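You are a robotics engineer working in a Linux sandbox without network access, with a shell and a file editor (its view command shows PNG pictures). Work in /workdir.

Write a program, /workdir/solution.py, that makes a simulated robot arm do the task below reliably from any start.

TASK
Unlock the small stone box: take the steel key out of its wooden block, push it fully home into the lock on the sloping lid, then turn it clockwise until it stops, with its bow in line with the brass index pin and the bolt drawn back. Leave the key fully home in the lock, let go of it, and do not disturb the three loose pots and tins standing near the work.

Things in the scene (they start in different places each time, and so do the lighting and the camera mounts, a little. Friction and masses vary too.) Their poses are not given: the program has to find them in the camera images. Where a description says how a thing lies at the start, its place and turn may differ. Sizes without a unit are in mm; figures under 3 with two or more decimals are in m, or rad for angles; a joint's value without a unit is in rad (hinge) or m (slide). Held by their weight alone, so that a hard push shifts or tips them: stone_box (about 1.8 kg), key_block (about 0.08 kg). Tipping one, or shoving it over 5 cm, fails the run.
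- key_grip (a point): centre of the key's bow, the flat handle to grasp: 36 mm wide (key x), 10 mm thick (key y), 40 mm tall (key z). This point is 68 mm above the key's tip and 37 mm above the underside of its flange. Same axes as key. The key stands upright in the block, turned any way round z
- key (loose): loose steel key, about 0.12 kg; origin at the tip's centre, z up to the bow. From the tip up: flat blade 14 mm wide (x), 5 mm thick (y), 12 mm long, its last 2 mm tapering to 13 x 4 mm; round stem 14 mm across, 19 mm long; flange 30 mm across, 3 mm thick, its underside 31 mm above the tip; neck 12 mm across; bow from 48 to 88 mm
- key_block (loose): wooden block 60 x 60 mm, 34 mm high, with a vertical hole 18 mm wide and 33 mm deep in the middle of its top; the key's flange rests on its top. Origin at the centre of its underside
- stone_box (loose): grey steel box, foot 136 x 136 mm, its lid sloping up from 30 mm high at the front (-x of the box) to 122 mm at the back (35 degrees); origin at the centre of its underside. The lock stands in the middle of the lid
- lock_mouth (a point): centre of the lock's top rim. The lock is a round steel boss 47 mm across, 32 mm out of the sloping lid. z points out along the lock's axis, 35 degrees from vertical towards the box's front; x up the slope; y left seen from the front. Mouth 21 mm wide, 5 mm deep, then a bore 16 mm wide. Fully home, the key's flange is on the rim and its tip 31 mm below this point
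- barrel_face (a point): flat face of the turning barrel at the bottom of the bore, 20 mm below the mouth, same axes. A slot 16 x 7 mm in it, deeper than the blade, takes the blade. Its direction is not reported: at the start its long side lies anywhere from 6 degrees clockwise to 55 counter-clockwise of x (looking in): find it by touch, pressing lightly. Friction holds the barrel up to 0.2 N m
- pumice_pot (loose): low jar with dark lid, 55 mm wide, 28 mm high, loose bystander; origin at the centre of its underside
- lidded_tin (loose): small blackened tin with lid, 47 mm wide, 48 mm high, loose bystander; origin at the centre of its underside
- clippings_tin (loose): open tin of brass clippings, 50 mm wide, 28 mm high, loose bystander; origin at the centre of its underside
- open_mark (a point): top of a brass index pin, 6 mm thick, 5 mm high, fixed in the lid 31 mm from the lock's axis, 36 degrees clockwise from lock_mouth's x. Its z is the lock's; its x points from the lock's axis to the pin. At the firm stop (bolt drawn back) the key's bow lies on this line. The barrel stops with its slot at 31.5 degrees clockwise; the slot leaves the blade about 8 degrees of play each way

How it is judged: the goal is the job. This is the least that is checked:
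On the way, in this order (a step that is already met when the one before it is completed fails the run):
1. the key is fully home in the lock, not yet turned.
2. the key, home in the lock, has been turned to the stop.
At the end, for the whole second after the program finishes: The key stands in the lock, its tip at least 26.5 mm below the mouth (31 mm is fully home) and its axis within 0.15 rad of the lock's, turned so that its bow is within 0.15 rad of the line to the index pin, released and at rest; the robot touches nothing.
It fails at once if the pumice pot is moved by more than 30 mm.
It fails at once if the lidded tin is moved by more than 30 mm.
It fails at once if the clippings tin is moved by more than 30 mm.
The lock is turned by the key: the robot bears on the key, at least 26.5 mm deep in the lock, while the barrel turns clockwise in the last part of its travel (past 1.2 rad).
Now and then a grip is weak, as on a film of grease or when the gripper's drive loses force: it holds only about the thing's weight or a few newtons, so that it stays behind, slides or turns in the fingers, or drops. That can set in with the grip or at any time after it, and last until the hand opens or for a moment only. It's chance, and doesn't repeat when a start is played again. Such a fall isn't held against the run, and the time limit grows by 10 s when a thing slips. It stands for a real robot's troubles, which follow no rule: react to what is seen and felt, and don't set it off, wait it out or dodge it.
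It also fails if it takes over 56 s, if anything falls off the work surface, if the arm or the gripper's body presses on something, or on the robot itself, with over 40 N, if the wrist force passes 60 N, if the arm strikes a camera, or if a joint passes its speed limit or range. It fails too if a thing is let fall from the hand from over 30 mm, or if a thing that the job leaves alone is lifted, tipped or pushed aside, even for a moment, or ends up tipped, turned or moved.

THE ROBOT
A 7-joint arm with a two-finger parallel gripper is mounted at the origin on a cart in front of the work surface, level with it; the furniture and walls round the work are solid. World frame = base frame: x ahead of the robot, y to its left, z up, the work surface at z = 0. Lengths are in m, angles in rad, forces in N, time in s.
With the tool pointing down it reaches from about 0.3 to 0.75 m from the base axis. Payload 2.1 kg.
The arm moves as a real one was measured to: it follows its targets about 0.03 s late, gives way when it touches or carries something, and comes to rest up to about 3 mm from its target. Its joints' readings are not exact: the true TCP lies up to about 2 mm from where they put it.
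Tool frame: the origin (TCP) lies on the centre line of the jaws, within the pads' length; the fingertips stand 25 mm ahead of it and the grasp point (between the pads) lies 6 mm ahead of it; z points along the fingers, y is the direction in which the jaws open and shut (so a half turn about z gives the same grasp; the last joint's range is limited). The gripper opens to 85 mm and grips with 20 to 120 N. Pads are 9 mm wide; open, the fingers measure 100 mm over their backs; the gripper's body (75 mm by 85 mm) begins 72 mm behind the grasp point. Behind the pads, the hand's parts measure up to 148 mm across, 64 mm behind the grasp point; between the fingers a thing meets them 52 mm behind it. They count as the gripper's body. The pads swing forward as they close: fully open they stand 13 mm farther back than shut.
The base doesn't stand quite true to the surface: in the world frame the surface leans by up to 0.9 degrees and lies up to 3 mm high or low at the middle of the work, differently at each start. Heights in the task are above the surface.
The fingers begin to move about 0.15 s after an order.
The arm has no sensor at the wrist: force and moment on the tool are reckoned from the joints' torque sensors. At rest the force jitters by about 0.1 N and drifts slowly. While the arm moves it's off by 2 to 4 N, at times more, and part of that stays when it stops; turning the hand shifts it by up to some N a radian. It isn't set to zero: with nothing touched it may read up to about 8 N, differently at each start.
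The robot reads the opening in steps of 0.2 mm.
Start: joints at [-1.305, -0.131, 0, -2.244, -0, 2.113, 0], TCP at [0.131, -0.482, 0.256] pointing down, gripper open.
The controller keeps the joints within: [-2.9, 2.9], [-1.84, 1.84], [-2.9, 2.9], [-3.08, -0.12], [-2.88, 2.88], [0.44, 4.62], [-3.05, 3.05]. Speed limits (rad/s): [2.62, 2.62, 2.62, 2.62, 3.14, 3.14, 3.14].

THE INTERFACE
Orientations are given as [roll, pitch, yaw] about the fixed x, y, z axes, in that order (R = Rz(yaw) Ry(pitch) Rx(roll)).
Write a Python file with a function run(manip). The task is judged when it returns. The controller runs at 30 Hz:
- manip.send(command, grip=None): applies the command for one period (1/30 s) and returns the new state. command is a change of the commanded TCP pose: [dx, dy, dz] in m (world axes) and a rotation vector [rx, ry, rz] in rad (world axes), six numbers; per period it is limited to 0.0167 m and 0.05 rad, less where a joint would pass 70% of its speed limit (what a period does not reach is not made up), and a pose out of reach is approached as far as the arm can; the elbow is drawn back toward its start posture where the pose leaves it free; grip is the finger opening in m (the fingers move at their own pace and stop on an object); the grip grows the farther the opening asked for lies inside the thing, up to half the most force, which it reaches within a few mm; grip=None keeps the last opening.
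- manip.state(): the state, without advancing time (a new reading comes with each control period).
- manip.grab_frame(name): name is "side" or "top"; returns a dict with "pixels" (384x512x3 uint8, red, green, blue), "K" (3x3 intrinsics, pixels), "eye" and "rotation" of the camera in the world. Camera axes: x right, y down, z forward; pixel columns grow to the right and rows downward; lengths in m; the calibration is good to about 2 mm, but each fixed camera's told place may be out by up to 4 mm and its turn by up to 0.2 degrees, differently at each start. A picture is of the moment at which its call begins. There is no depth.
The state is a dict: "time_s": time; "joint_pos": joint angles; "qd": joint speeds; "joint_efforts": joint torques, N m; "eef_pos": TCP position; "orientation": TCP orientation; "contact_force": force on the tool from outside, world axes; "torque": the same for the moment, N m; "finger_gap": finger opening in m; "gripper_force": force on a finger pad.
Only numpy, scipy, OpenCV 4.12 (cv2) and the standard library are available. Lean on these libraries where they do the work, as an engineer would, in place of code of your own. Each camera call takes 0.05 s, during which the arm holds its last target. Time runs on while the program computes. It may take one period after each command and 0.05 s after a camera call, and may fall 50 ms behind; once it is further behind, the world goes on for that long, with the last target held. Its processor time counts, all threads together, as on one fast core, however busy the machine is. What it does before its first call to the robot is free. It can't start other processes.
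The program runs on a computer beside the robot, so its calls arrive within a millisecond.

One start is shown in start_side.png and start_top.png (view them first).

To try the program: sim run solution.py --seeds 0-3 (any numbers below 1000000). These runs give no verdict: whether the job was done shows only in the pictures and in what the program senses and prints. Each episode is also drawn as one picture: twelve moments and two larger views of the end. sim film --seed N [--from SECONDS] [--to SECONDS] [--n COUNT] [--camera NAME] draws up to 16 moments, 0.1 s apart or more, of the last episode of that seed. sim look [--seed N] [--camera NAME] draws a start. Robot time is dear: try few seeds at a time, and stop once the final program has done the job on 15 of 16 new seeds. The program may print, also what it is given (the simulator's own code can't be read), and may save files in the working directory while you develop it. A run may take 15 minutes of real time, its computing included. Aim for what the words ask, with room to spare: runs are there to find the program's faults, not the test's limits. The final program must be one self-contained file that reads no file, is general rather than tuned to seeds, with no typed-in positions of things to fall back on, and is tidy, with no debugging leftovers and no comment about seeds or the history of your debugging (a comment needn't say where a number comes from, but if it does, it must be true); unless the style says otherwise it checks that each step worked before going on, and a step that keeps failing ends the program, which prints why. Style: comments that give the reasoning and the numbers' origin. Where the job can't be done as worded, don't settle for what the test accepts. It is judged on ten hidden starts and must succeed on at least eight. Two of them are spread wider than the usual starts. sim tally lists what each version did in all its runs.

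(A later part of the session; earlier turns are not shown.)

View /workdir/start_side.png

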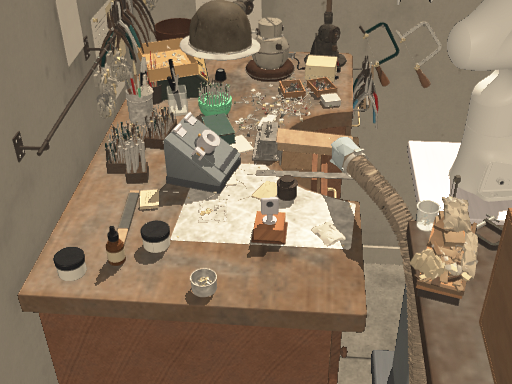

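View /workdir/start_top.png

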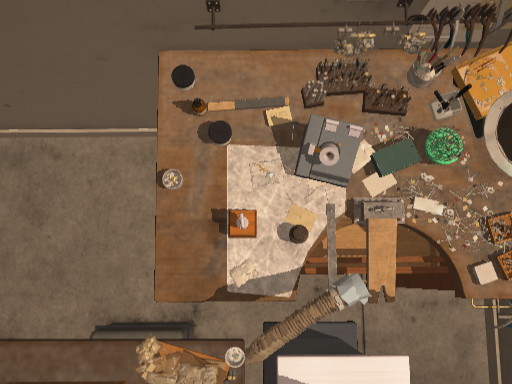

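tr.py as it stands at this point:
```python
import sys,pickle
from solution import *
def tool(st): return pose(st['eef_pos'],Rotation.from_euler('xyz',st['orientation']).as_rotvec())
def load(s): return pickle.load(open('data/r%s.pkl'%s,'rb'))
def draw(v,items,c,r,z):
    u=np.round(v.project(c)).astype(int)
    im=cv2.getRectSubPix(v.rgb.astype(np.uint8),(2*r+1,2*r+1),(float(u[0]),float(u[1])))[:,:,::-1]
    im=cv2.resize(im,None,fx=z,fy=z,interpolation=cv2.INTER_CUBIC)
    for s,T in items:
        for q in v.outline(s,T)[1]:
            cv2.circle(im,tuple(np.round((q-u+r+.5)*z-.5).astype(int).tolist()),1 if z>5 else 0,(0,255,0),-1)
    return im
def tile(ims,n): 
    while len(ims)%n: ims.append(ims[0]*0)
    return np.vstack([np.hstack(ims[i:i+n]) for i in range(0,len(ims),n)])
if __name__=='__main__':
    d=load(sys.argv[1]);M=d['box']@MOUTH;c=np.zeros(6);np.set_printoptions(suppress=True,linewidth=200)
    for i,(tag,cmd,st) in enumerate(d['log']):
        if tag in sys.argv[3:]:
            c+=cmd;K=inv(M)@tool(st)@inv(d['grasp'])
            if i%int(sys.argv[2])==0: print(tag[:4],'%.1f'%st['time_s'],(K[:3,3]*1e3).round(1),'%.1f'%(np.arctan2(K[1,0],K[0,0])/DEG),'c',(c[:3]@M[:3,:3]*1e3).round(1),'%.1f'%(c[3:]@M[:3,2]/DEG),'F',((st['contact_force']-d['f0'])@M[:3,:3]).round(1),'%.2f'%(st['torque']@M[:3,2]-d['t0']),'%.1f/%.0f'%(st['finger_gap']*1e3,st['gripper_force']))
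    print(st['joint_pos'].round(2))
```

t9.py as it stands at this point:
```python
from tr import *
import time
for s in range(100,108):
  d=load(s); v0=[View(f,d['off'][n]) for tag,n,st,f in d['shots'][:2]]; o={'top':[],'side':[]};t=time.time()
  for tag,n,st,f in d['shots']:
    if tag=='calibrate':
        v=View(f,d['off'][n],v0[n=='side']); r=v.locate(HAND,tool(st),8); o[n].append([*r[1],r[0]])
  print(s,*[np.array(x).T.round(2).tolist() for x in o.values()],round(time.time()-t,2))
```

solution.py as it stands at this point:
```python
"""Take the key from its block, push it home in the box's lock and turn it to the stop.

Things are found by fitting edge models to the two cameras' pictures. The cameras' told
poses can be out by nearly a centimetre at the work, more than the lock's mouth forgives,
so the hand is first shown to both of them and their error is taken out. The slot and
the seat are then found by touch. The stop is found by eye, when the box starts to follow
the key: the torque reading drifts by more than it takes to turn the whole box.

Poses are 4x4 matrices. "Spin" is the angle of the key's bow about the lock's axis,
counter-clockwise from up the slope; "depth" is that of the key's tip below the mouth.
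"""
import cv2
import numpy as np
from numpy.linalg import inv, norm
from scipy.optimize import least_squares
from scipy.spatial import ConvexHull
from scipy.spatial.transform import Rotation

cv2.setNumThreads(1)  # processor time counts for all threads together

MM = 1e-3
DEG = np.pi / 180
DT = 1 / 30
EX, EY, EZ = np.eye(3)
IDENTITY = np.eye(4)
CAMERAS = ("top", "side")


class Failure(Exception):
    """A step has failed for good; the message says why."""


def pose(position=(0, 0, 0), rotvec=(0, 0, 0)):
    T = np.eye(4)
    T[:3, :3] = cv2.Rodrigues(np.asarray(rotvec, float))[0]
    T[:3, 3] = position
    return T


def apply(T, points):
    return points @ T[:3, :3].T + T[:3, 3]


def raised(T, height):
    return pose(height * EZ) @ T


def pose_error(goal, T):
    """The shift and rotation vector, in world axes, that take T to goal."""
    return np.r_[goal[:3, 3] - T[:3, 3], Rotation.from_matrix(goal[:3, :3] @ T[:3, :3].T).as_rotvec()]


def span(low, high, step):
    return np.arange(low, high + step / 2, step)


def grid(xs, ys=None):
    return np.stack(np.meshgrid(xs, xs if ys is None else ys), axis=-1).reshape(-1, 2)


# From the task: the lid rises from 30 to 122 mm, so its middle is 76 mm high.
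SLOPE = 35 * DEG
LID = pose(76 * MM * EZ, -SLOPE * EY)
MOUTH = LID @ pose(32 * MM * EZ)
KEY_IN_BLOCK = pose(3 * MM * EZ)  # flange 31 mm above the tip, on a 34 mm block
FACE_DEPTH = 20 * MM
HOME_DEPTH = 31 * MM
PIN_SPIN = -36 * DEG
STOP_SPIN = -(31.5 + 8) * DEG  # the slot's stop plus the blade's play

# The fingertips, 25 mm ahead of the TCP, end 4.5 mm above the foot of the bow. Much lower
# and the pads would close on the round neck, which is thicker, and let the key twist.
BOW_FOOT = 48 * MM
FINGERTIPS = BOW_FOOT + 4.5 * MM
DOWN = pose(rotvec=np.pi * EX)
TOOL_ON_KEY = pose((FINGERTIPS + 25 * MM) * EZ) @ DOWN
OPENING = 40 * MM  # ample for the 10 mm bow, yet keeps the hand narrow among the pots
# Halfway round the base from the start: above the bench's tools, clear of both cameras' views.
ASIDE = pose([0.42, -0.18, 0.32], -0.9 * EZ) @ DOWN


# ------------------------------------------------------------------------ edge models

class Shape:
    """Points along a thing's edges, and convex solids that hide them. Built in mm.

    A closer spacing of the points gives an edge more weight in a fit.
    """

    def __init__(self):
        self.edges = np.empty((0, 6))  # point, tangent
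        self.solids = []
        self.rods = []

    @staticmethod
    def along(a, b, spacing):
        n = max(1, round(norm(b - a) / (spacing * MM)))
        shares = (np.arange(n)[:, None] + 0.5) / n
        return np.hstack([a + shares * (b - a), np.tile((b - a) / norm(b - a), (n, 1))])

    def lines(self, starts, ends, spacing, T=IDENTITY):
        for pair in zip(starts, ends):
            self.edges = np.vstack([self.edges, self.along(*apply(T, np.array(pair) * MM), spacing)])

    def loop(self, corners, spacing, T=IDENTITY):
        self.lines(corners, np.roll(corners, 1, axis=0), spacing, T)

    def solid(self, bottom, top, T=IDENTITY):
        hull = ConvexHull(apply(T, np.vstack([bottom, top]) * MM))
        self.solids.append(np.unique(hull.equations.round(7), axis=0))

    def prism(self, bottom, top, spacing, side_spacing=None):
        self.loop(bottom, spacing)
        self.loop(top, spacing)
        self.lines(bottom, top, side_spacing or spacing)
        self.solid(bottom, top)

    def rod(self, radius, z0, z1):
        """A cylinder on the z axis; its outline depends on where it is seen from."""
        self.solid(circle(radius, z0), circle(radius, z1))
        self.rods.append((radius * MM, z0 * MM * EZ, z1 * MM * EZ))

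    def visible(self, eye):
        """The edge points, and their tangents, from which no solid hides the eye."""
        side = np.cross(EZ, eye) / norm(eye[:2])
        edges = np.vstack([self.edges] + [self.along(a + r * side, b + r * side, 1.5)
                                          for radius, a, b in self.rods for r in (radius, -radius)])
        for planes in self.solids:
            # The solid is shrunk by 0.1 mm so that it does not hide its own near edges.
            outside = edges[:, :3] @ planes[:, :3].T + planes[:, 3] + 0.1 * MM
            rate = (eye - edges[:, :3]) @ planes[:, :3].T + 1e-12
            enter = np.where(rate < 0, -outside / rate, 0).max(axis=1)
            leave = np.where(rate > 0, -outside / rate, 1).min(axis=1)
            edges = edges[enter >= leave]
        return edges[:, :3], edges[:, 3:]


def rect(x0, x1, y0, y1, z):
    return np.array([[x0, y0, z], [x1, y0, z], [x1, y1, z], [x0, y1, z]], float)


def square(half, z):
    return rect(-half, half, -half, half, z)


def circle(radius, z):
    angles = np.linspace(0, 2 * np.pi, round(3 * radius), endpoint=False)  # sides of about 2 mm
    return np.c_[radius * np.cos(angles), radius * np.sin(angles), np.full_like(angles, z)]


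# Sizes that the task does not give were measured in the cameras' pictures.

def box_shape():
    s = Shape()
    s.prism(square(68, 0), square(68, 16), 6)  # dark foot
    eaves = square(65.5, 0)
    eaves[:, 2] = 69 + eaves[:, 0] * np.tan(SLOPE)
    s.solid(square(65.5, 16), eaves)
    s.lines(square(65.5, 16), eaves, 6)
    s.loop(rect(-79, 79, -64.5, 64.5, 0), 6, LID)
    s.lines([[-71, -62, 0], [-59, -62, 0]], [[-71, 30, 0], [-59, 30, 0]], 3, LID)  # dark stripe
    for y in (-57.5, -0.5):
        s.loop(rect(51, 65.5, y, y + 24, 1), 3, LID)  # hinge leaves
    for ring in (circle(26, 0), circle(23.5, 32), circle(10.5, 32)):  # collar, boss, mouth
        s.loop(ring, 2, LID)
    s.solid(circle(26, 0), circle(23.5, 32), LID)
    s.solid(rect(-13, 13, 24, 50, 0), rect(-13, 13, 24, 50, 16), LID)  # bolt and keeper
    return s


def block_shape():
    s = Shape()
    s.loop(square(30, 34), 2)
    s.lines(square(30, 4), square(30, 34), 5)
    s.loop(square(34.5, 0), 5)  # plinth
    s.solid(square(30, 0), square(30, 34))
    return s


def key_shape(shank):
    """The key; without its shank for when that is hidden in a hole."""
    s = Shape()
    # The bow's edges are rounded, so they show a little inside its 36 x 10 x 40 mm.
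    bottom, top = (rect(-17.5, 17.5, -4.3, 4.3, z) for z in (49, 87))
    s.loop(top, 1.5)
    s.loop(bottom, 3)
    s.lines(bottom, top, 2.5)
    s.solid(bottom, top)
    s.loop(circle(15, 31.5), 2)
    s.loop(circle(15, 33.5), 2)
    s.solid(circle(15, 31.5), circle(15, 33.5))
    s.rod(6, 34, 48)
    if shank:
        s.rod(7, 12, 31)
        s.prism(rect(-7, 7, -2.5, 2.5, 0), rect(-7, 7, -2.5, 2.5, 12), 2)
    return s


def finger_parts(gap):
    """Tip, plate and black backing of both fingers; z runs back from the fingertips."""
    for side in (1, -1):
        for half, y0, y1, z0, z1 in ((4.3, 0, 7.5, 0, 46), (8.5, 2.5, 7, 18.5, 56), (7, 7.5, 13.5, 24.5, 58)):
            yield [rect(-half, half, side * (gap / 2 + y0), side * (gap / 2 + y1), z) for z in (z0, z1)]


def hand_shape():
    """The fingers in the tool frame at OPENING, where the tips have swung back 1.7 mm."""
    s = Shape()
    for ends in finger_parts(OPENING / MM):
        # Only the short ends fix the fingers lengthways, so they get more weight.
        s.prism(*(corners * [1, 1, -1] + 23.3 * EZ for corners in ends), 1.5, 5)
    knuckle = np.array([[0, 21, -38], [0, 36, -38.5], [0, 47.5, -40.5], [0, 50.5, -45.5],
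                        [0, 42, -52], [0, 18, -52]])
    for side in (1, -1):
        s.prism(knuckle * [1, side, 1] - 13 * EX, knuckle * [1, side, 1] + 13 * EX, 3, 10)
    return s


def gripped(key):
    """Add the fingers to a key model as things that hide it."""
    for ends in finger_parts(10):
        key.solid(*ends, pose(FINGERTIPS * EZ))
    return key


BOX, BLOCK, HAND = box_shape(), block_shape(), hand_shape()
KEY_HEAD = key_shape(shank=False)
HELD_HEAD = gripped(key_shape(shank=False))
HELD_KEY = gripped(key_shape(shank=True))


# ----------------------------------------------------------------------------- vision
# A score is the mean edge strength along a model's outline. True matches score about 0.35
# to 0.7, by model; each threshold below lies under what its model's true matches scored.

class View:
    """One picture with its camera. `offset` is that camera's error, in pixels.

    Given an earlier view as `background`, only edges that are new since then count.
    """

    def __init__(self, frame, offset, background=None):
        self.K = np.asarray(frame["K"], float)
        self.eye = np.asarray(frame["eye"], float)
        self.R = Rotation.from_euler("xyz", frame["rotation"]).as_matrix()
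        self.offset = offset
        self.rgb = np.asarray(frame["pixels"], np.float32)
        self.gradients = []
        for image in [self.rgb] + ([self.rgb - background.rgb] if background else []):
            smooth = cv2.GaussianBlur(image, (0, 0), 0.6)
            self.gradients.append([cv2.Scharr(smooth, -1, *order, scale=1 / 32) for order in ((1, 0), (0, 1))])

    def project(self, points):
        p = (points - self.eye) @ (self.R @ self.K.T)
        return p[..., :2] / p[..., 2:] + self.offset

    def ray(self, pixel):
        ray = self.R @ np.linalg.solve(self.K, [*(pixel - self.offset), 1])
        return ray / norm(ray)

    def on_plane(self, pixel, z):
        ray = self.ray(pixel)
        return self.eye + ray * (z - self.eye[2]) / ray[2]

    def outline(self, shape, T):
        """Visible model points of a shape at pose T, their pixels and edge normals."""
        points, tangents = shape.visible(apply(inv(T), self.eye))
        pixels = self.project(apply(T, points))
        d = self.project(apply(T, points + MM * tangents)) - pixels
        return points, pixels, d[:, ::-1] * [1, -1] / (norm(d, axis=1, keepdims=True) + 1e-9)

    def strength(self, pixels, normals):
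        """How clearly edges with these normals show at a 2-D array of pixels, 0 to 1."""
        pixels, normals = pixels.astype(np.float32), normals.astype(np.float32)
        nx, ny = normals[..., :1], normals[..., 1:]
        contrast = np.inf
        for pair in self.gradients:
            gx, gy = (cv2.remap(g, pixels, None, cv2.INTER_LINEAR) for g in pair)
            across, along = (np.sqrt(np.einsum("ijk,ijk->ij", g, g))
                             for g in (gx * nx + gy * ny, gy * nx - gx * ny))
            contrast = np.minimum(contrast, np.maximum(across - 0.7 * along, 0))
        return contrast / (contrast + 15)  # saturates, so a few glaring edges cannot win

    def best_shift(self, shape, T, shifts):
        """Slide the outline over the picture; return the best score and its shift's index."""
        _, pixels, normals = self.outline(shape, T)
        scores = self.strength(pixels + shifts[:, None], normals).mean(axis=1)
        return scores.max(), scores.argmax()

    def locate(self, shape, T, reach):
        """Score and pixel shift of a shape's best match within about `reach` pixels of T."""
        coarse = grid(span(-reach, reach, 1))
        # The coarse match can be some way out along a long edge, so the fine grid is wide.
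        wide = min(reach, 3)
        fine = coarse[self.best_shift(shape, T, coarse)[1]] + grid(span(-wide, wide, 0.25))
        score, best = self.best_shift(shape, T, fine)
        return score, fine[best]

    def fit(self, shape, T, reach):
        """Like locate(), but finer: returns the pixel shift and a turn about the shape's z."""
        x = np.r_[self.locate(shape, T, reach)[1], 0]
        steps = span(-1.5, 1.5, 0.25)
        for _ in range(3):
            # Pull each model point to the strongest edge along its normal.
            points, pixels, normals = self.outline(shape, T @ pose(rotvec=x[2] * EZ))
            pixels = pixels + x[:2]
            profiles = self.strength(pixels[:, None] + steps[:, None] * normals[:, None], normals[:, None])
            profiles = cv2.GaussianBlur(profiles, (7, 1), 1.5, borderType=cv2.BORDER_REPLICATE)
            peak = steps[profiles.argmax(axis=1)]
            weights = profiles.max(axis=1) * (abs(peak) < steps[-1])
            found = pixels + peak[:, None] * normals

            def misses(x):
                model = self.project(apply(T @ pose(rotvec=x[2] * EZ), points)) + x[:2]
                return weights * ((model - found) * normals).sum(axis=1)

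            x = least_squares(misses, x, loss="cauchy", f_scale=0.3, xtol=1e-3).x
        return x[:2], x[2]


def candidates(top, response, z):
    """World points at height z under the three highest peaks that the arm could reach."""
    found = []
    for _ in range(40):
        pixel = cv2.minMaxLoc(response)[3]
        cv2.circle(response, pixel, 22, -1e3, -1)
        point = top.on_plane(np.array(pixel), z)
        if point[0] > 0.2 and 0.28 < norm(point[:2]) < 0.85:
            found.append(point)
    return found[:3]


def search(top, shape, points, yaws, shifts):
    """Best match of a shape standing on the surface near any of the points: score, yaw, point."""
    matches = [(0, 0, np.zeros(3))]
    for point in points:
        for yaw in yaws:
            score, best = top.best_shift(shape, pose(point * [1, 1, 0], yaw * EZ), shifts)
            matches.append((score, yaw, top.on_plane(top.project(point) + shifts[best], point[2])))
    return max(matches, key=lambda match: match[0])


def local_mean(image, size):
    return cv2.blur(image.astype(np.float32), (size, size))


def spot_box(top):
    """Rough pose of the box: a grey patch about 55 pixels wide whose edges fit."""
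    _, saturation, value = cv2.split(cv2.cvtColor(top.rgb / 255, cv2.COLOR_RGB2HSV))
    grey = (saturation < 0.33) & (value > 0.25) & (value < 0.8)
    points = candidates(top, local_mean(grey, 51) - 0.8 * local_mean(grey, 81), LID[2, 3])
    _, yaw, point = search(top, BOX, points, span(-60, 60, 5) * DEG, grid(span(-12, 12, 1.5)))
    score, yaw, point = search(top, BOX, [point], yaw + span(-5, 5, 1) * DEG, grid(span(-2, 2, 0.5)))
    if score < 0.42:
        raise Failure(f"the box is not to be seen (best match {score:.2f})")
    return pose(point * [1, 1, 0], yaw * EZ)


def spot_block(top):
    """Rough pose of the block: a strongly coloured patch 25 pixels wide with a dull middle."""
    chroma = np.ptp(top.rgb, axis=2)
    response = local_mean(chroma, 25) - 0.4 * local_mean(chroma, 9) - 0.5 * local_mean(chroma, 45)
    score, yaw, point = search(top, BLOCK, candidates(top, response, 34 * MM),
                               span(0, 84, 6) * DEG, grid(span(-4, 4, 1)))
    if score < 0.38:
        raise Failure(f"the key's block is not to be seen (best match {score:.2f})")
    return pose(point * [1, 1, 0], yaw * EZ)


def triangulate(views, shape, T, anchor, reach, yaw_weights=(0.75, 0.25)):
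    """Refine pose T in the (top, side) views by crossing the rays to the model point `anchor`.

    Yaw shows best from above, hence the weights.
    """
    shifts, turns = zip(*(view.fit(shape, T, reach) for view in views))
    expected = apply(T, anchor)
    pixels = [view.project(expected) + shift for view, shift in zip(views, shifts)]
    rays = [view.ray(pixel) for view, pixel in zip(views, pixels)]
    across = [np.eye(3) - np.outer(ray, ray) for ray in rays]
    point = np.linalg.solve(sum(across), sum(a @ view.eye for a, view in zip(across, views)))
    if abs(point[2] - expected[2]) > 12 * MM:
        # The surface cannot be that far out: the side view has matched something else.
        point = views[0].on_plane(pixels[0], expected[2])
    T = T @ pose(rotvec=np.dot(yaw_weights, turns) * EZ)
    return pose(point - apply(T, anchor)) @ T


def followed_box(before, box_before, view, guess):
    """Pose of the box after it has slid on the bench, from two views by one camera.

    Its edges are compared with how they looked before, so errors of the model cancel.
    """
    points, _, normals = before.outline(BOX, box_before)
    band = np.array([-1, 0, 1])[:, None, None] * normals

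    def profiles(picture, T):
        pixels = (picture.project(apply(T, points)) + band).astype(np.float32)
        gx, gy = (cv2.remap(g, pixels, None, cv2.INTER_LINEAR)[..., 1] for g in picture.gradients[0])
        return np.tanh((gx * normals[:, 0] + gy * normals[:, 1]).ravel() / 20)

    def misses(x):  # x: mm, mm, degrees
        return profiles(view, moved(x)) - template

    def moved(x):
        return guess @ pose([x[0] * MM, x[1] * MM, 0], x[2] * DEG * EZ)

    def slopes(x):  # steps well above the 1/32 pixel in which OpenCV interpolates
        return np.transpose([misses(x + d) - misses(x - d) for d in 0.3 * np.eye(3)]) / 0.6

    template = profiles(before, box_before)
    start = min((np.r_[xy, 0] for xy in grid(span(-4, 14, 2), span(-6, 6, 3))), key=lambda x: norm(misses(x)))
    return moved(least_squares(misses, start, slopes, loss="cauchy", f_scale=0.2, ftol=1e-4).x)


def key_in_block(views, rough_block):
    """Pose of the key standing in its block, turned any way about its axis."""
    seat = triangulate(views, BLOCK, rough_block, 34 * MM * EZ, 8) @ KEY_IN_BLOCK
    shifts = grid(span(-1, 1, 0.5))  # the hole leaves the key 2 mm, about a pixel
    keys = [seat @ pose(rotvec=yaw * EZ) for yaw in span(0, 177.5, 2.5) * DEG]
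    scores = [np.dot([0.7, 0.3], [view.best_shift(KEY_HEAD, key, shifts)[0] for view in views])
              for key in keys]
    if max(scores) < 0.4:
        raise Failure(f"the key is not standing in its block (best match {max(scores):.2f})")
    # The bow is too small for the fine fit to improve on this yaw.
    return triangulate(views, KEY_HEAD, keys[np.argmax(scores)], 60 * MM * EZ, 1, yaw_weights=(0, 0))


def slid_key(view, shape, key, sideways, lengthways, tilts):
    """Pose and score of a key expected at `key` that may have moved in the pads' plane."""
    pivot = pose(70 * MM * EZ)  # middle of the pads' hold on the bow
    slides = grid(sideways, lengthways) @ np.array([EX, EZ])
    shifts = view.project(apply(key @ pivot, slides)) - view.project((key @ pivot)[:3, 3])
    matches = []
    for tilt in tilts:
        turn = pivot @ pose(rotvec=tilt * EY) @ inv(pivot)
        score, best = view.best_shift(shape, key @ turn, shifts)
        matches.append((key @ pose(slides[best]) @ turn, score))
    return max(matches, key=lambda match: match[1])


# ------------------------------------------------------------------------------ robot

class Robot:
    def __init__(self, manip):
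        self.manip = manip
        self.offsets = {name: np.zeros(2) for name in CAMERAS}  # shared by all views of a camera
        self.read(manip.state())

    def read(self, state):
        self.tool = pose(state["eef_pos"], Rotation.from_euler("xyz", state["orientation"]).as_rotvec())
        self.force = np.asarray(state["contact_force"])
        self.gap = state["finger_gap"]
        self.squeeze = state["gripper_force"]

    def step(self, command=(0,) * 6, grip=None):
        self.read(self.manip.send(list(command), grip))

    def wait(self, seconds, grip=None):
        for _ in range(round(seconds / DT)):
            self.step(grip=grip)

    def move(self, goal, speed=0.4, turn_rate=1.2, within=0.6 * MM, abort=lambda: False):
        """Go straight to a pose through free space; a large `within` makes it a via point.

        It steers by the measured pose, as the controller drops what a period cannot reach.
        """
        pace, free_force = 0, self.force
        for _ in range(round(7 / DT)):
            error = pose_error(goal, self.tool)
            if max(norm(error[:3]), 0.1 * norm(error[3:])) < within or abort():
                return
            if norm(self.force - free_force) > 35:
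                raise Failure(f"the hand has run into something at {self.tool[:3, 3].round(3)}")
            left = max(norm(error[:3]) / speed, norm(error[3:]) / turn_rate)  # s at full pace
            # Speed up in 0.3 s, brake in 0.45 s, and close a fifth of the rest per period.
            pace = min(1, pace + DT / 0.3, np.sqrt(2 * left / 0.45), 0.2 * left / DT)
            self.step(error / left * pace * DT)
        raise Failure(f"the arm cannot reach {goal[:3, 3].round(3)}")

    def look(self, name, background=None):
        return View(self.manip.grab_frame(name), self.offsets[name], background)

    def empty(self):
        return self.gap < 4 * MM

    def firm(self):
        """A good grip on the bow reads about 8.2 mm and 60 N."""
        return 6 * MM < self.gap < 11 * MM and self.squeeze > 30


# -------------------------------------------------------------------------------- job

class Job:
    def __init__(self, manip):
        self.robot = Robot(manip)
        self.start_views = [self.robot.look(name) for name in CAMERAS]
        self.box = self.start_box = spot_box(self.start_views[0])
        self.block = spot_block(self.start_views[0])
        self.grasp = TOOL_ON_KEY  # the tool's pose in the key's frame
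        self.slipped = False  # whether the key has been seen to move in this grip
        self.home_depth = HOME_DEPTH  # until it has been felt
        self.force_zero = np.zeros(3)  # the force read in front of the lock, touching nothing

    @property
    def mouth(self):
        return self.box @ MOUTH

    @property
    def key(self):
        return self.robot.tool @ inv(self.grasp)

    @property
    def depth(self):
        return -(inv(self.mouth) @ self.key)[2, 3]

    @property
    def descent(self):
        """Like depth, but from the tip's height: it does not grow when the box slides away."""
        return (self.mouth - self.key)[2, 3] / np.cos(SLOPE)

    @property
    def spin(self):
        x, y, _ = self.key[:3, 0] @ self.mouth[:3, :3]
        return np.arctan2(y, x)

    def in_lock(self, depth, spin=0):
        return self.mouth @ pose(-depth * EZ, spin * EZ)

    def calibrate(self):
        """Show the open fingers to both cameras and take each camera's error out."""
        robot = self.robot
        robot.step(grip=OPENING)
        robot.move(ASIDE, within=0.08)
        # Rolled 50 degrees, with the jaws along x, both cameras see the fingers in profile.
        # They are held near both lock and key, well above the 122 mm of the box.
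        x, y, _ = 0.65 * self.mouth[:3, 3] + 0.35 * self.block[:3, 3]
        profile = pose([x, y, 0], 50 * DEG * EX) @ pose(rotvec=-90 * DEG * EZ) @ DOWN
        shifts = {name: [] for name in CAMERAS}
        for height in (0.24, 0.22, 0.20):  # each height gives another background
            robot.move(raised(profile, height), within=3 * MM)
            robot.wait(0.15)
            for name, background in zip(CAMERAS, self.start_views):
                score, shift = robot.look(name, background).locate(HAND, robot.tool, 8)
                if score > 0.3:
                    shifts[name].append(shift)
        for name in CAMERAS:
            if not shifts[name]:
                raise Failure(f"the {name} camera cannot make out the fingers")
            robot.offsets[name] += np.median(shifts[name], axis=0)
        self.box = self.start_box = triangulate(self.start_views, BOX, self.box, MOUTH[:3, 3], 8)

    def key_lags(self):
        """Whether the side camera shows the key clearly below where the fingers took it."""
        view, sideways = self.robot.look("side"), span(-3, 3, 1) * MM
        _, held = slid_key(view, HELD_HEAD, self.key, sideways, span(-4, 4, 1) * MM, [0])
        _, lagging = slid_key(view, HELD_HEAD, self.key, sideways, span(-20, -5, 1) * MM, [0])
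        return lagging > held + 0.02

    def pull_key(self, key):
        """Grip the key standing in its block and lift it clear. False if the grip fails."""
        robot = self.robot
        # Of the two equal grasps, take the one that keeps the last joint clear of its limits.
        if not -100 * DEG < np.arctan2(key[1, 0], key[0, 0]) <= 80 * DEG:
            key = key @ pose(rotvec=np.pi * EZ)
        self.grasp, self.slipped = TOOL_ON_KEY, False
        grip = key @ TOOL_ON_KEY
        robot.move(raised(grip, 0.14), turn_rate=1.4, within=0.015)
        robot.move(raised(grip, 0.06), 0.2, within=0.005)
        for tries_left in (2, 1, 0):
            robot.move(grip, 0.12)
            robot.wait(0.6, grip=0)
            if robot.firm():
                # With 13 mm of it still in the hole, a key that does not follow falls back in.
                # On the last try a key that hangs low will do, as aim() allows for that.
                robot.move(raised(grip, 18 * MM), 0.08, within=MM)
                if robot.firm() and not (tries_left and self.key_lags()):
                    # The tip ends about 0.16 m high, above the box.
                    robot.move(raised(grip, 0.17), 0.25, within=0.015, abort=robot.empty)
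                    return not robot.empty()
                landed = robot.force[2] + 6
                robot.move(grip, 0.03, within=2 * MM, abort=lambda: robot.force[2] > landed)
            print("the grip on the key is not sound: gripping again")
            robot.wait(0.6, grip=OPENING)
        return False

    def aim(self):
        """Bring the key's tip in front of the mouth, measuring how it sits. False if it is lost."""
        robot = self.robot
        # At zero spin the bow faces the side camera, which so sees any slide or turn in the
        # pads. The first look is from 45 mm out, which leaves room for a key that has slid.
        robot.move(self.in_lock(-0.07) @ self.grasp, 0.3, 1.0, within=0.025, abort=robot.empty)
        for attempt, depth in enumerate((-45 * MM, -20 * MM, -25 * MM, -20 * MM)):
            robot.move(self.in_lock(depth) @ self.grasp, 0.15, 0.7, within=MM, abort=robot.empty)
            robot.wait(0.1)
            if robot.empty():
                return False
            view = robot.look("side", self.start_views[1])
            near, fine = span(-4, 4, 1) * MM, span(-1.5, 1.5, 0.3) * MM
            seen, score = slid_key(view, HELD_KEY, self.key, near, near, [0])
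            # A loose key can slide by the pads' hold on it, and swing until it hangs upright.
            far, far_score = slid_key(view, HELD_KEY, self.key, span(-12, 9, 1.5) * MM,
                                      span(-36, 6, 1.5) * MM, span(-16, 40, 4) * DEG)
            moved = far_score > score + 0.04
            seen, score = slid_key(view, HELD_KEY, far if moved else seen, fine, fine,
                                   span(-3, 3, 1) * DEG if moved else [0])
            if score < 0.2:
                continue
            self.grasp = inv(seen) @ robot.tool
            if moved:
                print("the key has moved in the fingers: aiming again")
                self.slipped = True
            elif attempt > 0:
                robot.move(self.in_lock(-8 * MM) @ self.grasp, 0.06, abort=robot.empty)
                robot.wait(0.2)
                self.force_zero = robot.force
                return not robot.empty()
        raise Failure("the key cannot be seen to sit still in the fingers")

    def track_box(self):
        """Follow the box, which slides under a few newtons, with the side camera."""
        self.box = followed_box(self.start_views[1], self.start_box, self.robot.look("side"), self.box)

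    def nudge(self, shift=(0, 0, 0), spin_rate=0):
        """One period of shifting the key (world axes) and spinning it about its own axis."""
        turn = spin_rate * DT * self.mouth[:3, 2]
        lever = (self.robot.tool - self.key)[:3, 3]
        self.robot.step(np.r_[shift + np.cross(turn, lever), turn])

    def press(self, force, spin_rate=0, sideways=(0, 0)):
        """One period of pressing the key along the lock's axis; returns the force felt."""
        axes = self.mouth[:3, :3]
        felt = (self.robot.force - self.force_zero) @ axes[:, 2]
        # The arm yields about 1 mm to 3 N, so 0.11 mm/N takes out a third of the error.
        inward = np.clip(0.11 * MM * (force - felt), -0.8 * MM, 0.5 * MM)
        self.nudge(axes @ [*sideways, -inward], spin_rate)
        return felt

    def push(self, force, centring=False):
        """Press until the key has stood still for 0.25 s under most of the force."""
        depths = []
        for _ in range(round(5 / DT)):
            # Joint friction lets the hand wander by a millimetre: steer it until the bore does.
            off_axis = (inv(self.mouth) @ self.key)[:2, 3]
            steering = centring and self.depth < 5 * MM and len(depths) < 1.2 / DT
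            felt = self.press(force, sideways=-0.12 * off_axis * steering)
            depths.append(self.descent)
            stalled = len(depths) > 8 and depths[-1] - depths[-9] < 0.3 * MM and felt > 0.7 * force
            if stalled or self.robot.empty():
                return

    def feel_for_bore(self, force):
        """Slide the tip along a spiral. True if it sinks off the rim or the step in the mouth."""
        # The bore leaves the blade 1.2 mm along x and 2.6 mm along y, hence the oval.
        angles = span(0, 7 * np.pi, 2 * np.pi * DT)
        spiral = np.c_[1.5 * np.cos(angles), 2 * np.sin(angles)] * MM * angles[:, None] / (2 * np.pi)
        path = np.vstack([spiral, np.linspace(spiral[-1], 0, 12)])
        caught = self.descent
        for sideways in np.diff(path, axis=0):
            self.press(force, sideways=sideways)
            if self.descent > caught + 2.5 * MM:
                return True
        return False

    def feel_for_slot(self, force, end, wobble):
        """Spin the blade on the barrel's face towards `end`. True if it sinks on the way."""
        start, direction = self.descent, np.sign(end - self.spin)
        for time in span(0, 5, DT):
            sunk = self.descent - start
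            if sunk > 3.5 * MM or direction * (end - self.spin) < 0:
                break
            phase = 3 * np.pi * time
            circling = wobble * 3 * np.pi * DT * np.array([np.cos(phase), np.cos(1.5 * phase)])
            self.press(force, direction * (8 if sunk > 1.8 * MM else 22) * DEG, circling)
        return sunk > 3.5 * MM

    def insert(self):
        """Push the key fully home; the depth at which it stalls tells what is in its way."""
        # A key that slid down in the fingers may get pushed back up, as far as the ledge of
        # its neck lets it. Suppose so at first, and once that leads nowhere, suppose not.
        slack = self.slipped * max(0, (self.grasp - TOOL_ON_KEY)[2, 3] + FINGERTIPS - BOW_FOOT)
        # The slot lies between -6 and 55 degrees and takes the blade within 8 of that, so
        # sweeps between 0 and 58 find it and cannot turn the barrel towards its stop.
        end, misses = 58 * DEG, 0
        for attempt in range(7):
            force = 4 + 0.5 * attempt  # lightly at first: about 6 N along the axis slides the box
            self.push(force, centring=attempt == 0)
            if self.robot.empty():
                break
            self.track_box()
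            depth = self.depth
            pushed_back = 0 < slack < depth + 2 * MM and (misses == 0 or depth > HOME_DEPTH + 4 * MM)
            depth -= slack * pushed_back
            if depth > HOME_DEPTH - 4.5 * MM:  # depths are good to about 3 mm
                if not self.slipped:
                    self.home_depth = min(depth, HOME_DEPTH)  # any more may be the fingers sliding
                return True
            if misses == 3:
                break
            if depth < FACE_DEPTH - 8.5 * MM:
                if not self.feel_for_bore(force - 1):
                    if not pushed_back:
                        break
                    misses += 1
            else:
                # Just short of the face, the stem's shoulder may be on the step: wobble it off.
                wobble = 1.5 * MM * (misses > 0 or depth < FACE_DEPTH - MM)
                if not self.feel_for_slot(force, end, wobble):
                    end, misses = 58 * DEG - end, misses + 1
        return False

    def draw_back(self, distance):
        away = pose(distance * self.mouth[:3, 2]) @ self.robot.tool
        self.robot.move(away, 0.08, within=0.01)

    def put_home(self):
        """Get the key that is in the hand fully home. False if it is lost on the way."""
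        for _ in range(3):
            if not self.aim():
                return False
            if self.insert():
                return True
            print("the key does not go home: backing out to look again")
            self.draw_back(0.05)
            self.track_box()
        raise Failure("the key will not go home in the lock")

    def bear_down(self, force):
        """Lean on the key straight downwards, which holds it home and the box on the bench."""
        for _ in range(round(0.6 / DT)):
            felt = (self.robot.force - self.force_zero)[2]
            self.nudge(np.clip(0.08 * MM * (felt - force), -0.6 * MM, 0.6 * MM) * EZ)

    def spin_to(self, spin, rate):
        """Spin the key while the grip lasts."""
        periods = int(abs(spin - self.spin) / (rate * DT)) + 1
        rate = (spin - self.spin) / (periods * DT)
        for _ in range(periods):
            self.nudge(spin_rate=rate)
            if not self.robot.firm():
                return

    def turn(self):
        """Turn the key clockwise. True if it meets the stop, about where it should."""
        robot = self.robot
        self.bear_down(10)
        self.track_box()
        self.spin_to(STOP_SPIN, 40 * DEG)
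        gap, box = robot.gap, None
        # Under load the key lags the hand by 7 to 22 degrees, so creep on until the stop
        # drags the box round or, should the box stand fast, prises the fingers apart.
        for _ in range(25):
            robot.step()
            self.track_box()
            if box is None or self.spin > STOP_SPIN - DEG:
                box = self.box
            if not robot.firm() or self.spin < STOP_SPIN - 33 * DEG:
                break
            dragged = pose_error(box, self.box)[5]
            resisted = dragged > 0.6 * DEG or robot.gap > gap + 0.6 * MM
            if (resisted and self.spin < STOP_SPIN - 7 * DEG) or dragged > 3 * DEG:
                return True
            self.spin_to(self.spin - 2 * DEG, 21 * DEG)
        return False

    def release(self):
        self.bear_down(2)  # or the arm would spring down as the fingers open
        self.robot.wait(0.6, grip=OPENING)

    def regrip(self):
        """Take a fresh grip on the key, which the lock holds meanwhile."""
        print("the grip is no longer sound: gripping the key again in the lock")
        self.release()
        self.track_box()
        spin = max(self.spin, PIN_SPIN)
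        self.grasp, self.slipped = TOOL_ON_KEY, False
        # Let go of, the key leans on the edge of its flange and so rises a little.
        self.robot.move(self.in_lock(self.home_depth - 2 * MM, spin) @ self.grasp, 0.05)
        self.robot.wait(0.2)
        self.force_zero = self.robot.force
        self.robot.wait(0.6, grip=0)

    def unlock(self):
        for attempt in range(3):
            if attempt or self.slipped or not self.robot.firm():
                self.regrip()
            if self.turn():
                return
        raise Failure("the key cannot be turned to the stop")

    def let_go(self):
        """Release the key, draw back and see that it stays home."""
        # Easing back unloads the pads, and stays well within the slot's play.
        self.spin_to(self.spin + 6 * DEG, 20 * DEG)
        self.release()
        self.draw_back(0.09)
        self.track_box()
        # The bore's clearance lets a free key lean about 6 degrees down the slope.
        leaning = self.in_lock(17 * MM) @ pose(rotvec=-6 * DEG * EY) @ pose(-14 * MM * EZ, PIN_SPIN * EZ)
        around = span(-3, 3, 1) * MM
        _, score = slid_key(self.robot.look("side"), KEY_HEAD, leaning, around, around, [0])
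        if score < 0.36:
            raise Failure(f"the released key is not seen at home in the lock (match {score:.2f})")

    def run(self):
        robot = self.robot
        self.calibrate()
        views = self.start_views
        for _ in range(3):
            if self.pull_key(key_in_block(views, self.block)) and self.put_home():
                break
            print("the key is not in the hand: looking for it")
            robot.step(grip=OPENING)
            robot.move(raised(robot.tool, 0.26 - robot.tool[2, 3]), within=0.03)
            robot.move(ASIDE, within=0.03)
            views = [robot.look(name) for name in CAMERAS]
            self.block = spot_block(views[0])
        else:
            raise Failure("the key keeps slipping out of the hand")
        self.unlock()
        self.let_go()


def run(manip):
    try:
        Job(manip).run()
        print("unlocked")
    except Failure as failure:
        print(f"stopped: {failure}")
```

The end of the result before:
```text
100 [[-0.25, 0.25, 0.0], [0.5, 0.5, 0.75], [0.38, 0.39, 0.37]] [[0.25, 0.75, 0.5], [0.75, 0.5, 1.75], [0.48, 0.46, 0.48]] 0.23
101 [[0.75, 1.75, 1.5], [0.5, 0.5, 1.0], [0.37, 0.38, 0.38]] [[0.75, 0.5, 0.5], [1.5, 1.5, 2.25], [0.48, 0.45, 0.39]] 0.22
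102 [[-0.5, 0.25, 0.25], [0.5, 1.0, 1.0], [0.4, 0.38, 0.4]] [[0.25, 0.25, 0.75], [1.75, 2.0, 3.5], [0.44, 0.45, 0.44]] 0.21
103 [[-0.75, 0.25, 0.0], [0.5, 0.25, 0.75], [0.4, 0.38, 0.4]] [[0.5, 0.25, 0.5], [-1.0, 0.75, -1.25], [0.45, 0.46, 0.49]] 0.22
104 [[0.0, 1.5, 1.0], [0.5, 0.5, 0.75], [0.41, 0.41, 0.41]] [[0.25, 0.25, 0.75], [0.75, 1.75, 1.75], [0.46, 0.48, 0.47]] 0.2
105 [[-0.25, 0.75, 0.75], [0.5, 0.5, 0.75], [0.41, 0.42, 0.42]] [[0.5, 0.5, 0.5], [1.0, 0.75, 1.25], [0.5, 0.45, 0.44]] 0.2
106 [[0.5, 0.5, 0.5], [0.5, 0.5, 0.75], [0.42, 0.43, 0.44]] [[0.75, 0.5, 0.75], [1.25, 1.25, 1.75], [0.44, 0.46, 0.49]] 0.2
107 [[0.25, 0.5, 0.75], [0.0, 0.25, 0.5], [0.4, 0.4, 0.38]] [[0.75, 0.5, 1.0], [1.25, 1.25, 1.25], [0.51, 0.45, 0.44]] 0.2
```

```bash
cd /workdir; python3 - <<'E'
t=open('solution.py').read()
def rep(a,b):
    global t
    assert a in t,a; t=t.replace(a,b)
rep(", spacing, side_spacing=None):",", spacing):");rep("side_spacing or spacing","spacing")
rep("        # Only the short ends fix the fingers lengthways, so they get more weight.\n","")
rep("ends), 1.5, 5)","ends), 2.5)");rep("+ 13 * EX, 3, 10)","+ 13 * EX, 5)")
rep("def followed_box",'''def camera_error(view, tool):
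    """Score, and by how many pixels the open hand appears away from where the arm says it is."""
    score, shift = view.locate(HAND, tool, 8)
    # The long edges fix the fingers sideways but hardly lengthways. For that, find where each
    # bright plate ends against its black knuckle, a step that no background can disturb.
    along = span(-8, 8, 0.25) * MM
    near_side = np.sign(apply(inv(tool), view.eye)[0])
    ends = np.array([[8 * near_side, side * (OPENING / MM / 2 + 4.7), 23.3 - 56] for side in (1, -1)]) * MM
    pixels = view.project(apply(tool, ends[:, None] + along[:, None] * EZ))
    brightness = cv2.remap(view.rgb, (pixels + shift).astype(np.float32), None, cv2.INTER_LINEAR).mean(axis=2)
    steps = gaussian_filter1d(brightness, 5, order=1, mode="nearest").argmin(axis=1)
    return score, shift + (pixels[[0, 1], steps] - view.project(apply(tool, ends))).mean(axis=0)


def followed_box''')
rep("from scipy.optimize","from scipy.ndimage import gaussian_filter1d\nfrom scipy.optimize")
rep("robot.look(name, background).locate(HAND, robot.tool, 8)","camera_error(robot.look(name, background), robot.tool)")
open('solution.py','w').write(t)
E
sed -i 's/v.locate(HAND,tool(st),8)/camera_error(v,tool(st))/' t9.py; python3 t9.py
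cat > t10.py <<'E'
from tr import *
# replay the vision of saved runs; compare with where the key really was when home
R=[]
for s in [3,4,5,6,7,8,9,10,11,12,*range(100,108)]:
  d=load(s); off={n:np.zeros(2) for n in CAMERAS}; v0=[View(f,off[n]) for tag,n,st,f in d['shots'][:2]]; o={'top':[],'side':[]}
  b0=spot_box(v0[0]); bl=spot_block(v0[0]); row=[]
  for tag,n,st,f in d['shots']:
    if tag=='calibrate': o[n].append(camera_error(View(f,off[n],v0[n=='side']),tool(st))[1])
  for new in (0,1):
    for n in CAMERAS: off[n][:]=np.median(o[n],0) if new else d['off'][n]
    b=triangulate(v0,BOX,b0,MOUTH[:3,3],8); K=key_in_block(v0,bl)
    tag,n,st,f=[x for x in d['shots'] if x[0]=='aim'][-1]; a=span(-8,8,.3)*MM
    g=inv(slid_key(View(f,off[n],v0[1]),HELD_KEY,tool(st)@inv(TOOL_ON_KEY),a,a,[0])[0])@tool(st)
    tag,n,st,f=[x for x in d['shots'] if x[0]=='turn'][0]
    M=followed_box(v0[1],b,View(f,off[n]),b)@MOUTH
    G=[x[2] for x in d['log'] if x[2]['gripper_force']>30][0]
    row+=[*((inv(M)@tool(st)@inv(g))[:3,3]*1e3+[0,0,31]),*(((tool(G)@inv(g))-K)[:3,3]*1e3)]
  R.append(row); print(s,np.round(row,1).tolist())
print(np.mean(R,0).round(1),np.std(R,0).round(1),sep='\n')
E
python3 t10.py
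```

```text
100 [[1.98, -2.89, 2.73], [0.22, 0.8, 0.72], [0.45, 0.45, 0.44]] [[0.5, 0.25, 0.78], [-1.97, -1.08, -0.69], [0.54, 0.53, 0.55]] 0.25
101 [[-1.75, 1.72, -0.95], [0.85, 0.49, 1.28], [0.44, 0.45, 0.45]] [[0.93, 0.64, 0.67], [-1.2, -0.56, -0.23], [0.54, 0.53, 0.46]] 0.24
102 [[-3.43, -2.47, 0.83], [1.14, 1.03, 0.97], [0.47, 0.45, 0.47]] [[0.45, 0.5, 1.04], [-1.16, -0.83, -0.42], [0.53, 0.53, 0.54]] 0.23
103 [[-0.57, -2.91, -0.05], [0.56, 1.01, 0.77], [0.47, 0.45, 0.47]] [[0.61, 0.67, 0.66], [-3.58, -3.41, -3.08], [0.53, 0.56, 0.57]] 0.24
104 [[-0.03, 3.3, 0.78], [0.52, 0.16, 0.58], [0.5, 0.49, 0.48]] [[0.42, 0.5, 0.97], [-1.31, -0.95, -0.38], [0.54, 0.56, 0.54]] 0.22
105 [[-2.47, -1.69, 0.46], [0.89, 0.87, 0.71], [0.48, 0.49, 0.5]] [[0.93, 0.95, 0.88], [-1.15, -0.76, -0.25], [0.56, 0.53, 0.5]] 0.21
106 [[-1.88, 0.35, 3.61], [0.95, 0.49, 0.2], [0.49, 0.5, 0.5]] [[0.71, 0.75, 0.81], [1.71, -0.7, -1.05], [0.53, 0.55, 0.57]] 0.22
107 [[-2.35, 0.64, -1.55], [0.51, 0.43, 0.93], [0.46, 0.47, 0.46]] [[0.5, 0.66, 0.92], [1.38, -0.64, -0.56], [0.57, 0.53, 0.51]] 0.21
3 [-1.2, 0.6, -0.7, 0.1, 0.4, 2.1, -0.5, 6.7, 2.1, -1.0, 6.0, 5.4]
4 [0.4, 1.7, 1.1, -1.0, 0.6, -0.0, 0.4, 5.6, 4.1, -0.7, 4.3, 2.5]
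5 [-1.3, -0.2, -2.0, -0.6, 3.0, -0.9, -1.5, -0.1, -0.9, -2.4, 5.8, 0.5]
6 [-1.2, 1.0, 0.1, -1.0, -0.4, 2.4, -0.9, -1.5, 0.4, -4.5, -3.1, 2.2]
7 [-0.5, 0.3, -0.4, -0.5, 0.7, 0.3, -0.4, 5.7, 3.6, -0.8, 5.5, 4.3]
8 [1.2, -1.0, -0.0, -0.4, 0.3, -1.4, 0.3, -1.5, -0.4, 0.2, -0.9, -2.6]
9 [2.6, -1.8, 0.0, -0.2, 0.6, 0.5, -0.1, -7.3, -3.1, 1.5, -6.0, -5.4]
10 [-1.1, 0.1, -1.9, 1.5, 0.8, -0.3, -0.9, -2.1, -0.5, -3.9, -3.2, -0.1]
11 [0.5, 2.0, 1.5, -0.8, 1.6, 2.8, -5.7, 6.2, -4.7, -2.3, 8.7, -13.0]
12 [-0.9, -1.4, -1.4, -2.2, -0.2, -1.9, -0.5, -1.9, -0.8, -5.1, -0.0, -1.4]
100 [0.7, -0.5, -0.7, -1.5, 0.1, -0.5, 0.1, -5.4, -4.2, -3.1, -4.7, -4.6]
101 [-1.1, 2.0, 0.8, 0.3, 0.4, 4.8, -0.8, 4.6, 2.5, -0.6, 3.7, -10.5]
102 [-1.5, 1.4, -2.5, -2.0, 0.5, -0.5, -1.4, 2.3, -1.4, -3.8, 1.2, -0.3]
103 [-6.8, -0.7, -3.7, -1.7, -1.4, -2.7, -3.2, 1.7, 1.5, -2.6, -0.8, 2.7]
104 [-0.1, 1.0, 1.7, -1.5, 0.4, 3.3, -0.5, -1.2, 0.3, -3.0, -1.7, 1.4]
105 [-1.4, -2.2, -0.7, -0.8, -1.0, 2.7, -0.2, 2.5, 2.2, -2.5, 2.9, 5.1]
106 [-0.7, -0.1, -0.5, -0.2, 2.2, 0.9, -1.0, -1.5, -1.7, 0.1, -1.5, -1.4]
107 [0.7, -0.5, 1.8, -2.7, 0.2, 1.9, 2.6, 4.0, 3.7, -4.1, 3.6, 4.6]
[-0.7  0.1 -0.4 -0.9  0.5  0.7 -0.8  0.9  0.2 -2.1  1.1 -0.6]
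[1.8 1.2 1.5 1.  1.  1.9 1.6 3.9 2.6 1.8 4.  5. ]
```

```bash
cd /workdir; sed -i 's/mode="nearest").argmin/mode="nearest").argmax/' solution.py; python3 t9.py; python3 t10.py
```

```text
100 [[-1.12, -0.56, -0.51], [0.56, 0.55, 1.05], [0.45, 0.45, 0.44]] [[0.25, 0.01, 0.55], [1.0, 1.62, 1.94], [0.54, 0.53, 0.55]] 0.24
101 [[0.51, 0.42, 0.97], [0.53, 0.71, 1.03], [0.44, 0.45, 0.45]] [[0.74, 0.45, 0.48], [1.63, 2.25, 2.5], [0.54, 0.53, 0.46]] 0.23
102 [[-0.55, -0.2, -0.08], [0.75, 0.74, 1.04], [0.47, 0.45, 0.47]] [[0.27, 0.31, 0.85], [1.44, 1.64, 2.09], [0.53, 0.53, 0.54]] 0.22
103 [[-0.84, -0.41, -0.39], [0.53, 0.73, 0.76], [0.47, 0.45, 0.47]] [[0.5, 0.55, 0.56], [-1.12, -0.91, -0.78], [0.53, 0.56, 0.57]] 0.25
104 [[-0.15, 0.4, 0.44], [0.47, 0.64, 0.59], [0.5, 0.49, 0.48]] [[0.2, 0.26, 0.76], [1.3, 1.88, 2.07], [0.54, 0.56, 0.54]] 0.24
105 [[-0.44, 0.27, 0.22], [0.53, 0.54, 0.8], [0.48, 0.49, 0.5]] [[0.73, 0.73, 0.68], [1.25, 1.75, 2.06], [0.56, 0.53, 0.5]] 0.23
106 [[0.09, 0.25, 0.25], [0.58, 0.54, 0.79], [0.49, 0.5, 0.5]] [[0.71, 0.46, 0.45], [1.65, 1.84, 2.2], [0.53, 0.55, 0.57]] 0.22
107 [[-0.17, 0.22, 0.16], [0.08, 0.55, 0.61], [0.46, 0.47, 0.46]] [[0.49, 0.45, 0.72], [1.31, 1.8, 1.86], [0.57, 0.53, 0.51]] 0.22
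3 [-1.2, 0.6, -0.7, 0.1, 0.4, 2.1, -1.6, 0.9, -0.7, 0.5, 0.5, 2.0]
4 [0.4, 1.7, 1.1, -1.0, 0.6, -0.0, 0.1, 1.1, 0.2, -0.9, -0.2, -1.6]
5 [-1.3, -0.2, -2.0, -0.6, 3.0, -0.9, -1.4, 0.8, -1.4, -1.0, 2.9, -0.7]
6 [-1.2, 1.0, 0.1, -1.0, -0.4, 2.4, -1.8, 0.7, -0.3, -1.0, -0.7, 1.3]
7 [-0.5, 0.3, -0.4, -0.5, 0.7, 0.3, -0.8, 1.3, 0.0, -0.1, 1.1, 0.6]
8 [1.2, -1.0, -0.0, -0.4, 0.3, -1.4, 1.0, 0.6, 0.7, -0.4, 1.1, -0.8]
9 [2.6, -1.8, 0.0, -0.2, 0.6, 0.5, 2.7, 0.4, 0.3, -0.0, 0.1, 0.4]
10 [-1.1, 0.1, -1.9, 1.5, 0.8, -0.3, -1.0, 0.9, -0.7, -0.6, 1.1, 0.2]
11 [0.5, 2.0, 1.5, -0.8, 1.6, 2.8, 0.5, 0.9, 0.2, -0.7, 0.2, 1.3]
12 [-0.9, -1.4, -1.4, -2.2, -0.2, -1.9, -0.8, 1.9, -0.3, -1.8, 2.8, -1.0]
100 [0.7, -0.5, -0.7, -1.5, 0.1, -0.5, 0.6, 0.6, -0.3, 0.2, 2.0, -0.7]
101 [-1.1, 2.0, 0.8, 0.3, 0.4, 4.8, -2.3, 0.1, -1.9, 1.6, 0.7, 1.1]
102 [-1.5, 1.4, -2.5, -2.0, 0.5, -0.5, -1.7, 1.5, -2.6, -0.2, 0.9, -1.5]
103 [-6.8, -0.7, -3.7, -1.7, -1.4, -2.7, -6.0, 1.0, -2.6, -2.5, -0.6, -3.0]
104 [-0.1, 1.0, 1.7, -1.5, 0.4, 3.3, -0.1, 0.4, 0.3, 0.7, -0.2, 1.1]
105 [-1.4, -2.2, -0.7, -0.8, -1.0, 2.7, -2.0, -0.8, -1.3, 0.2, 1.1, 1.1]
106 [-0.7, -0.1, -0.5, -0.2, 2.2, 0.9, -0.9, -1.1, -1.4, 0.0, -1.5, -1.3]
107 [0.7, -0.5, 1.8, -2.7, 0.2, 1.9, 0.7, 1.8, 1.5, 0.7, 0.2, 0.6]
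[-0.7  0.1 -0.4 -0.9  0.5  0.7 -0.8  0.7 -0.6 -0.3  0.6 -0.1]
[1.8 1.2 1.5 1.  1.  1.9 1.8 0.8 1.1 0.9 1.1 1.3]
```

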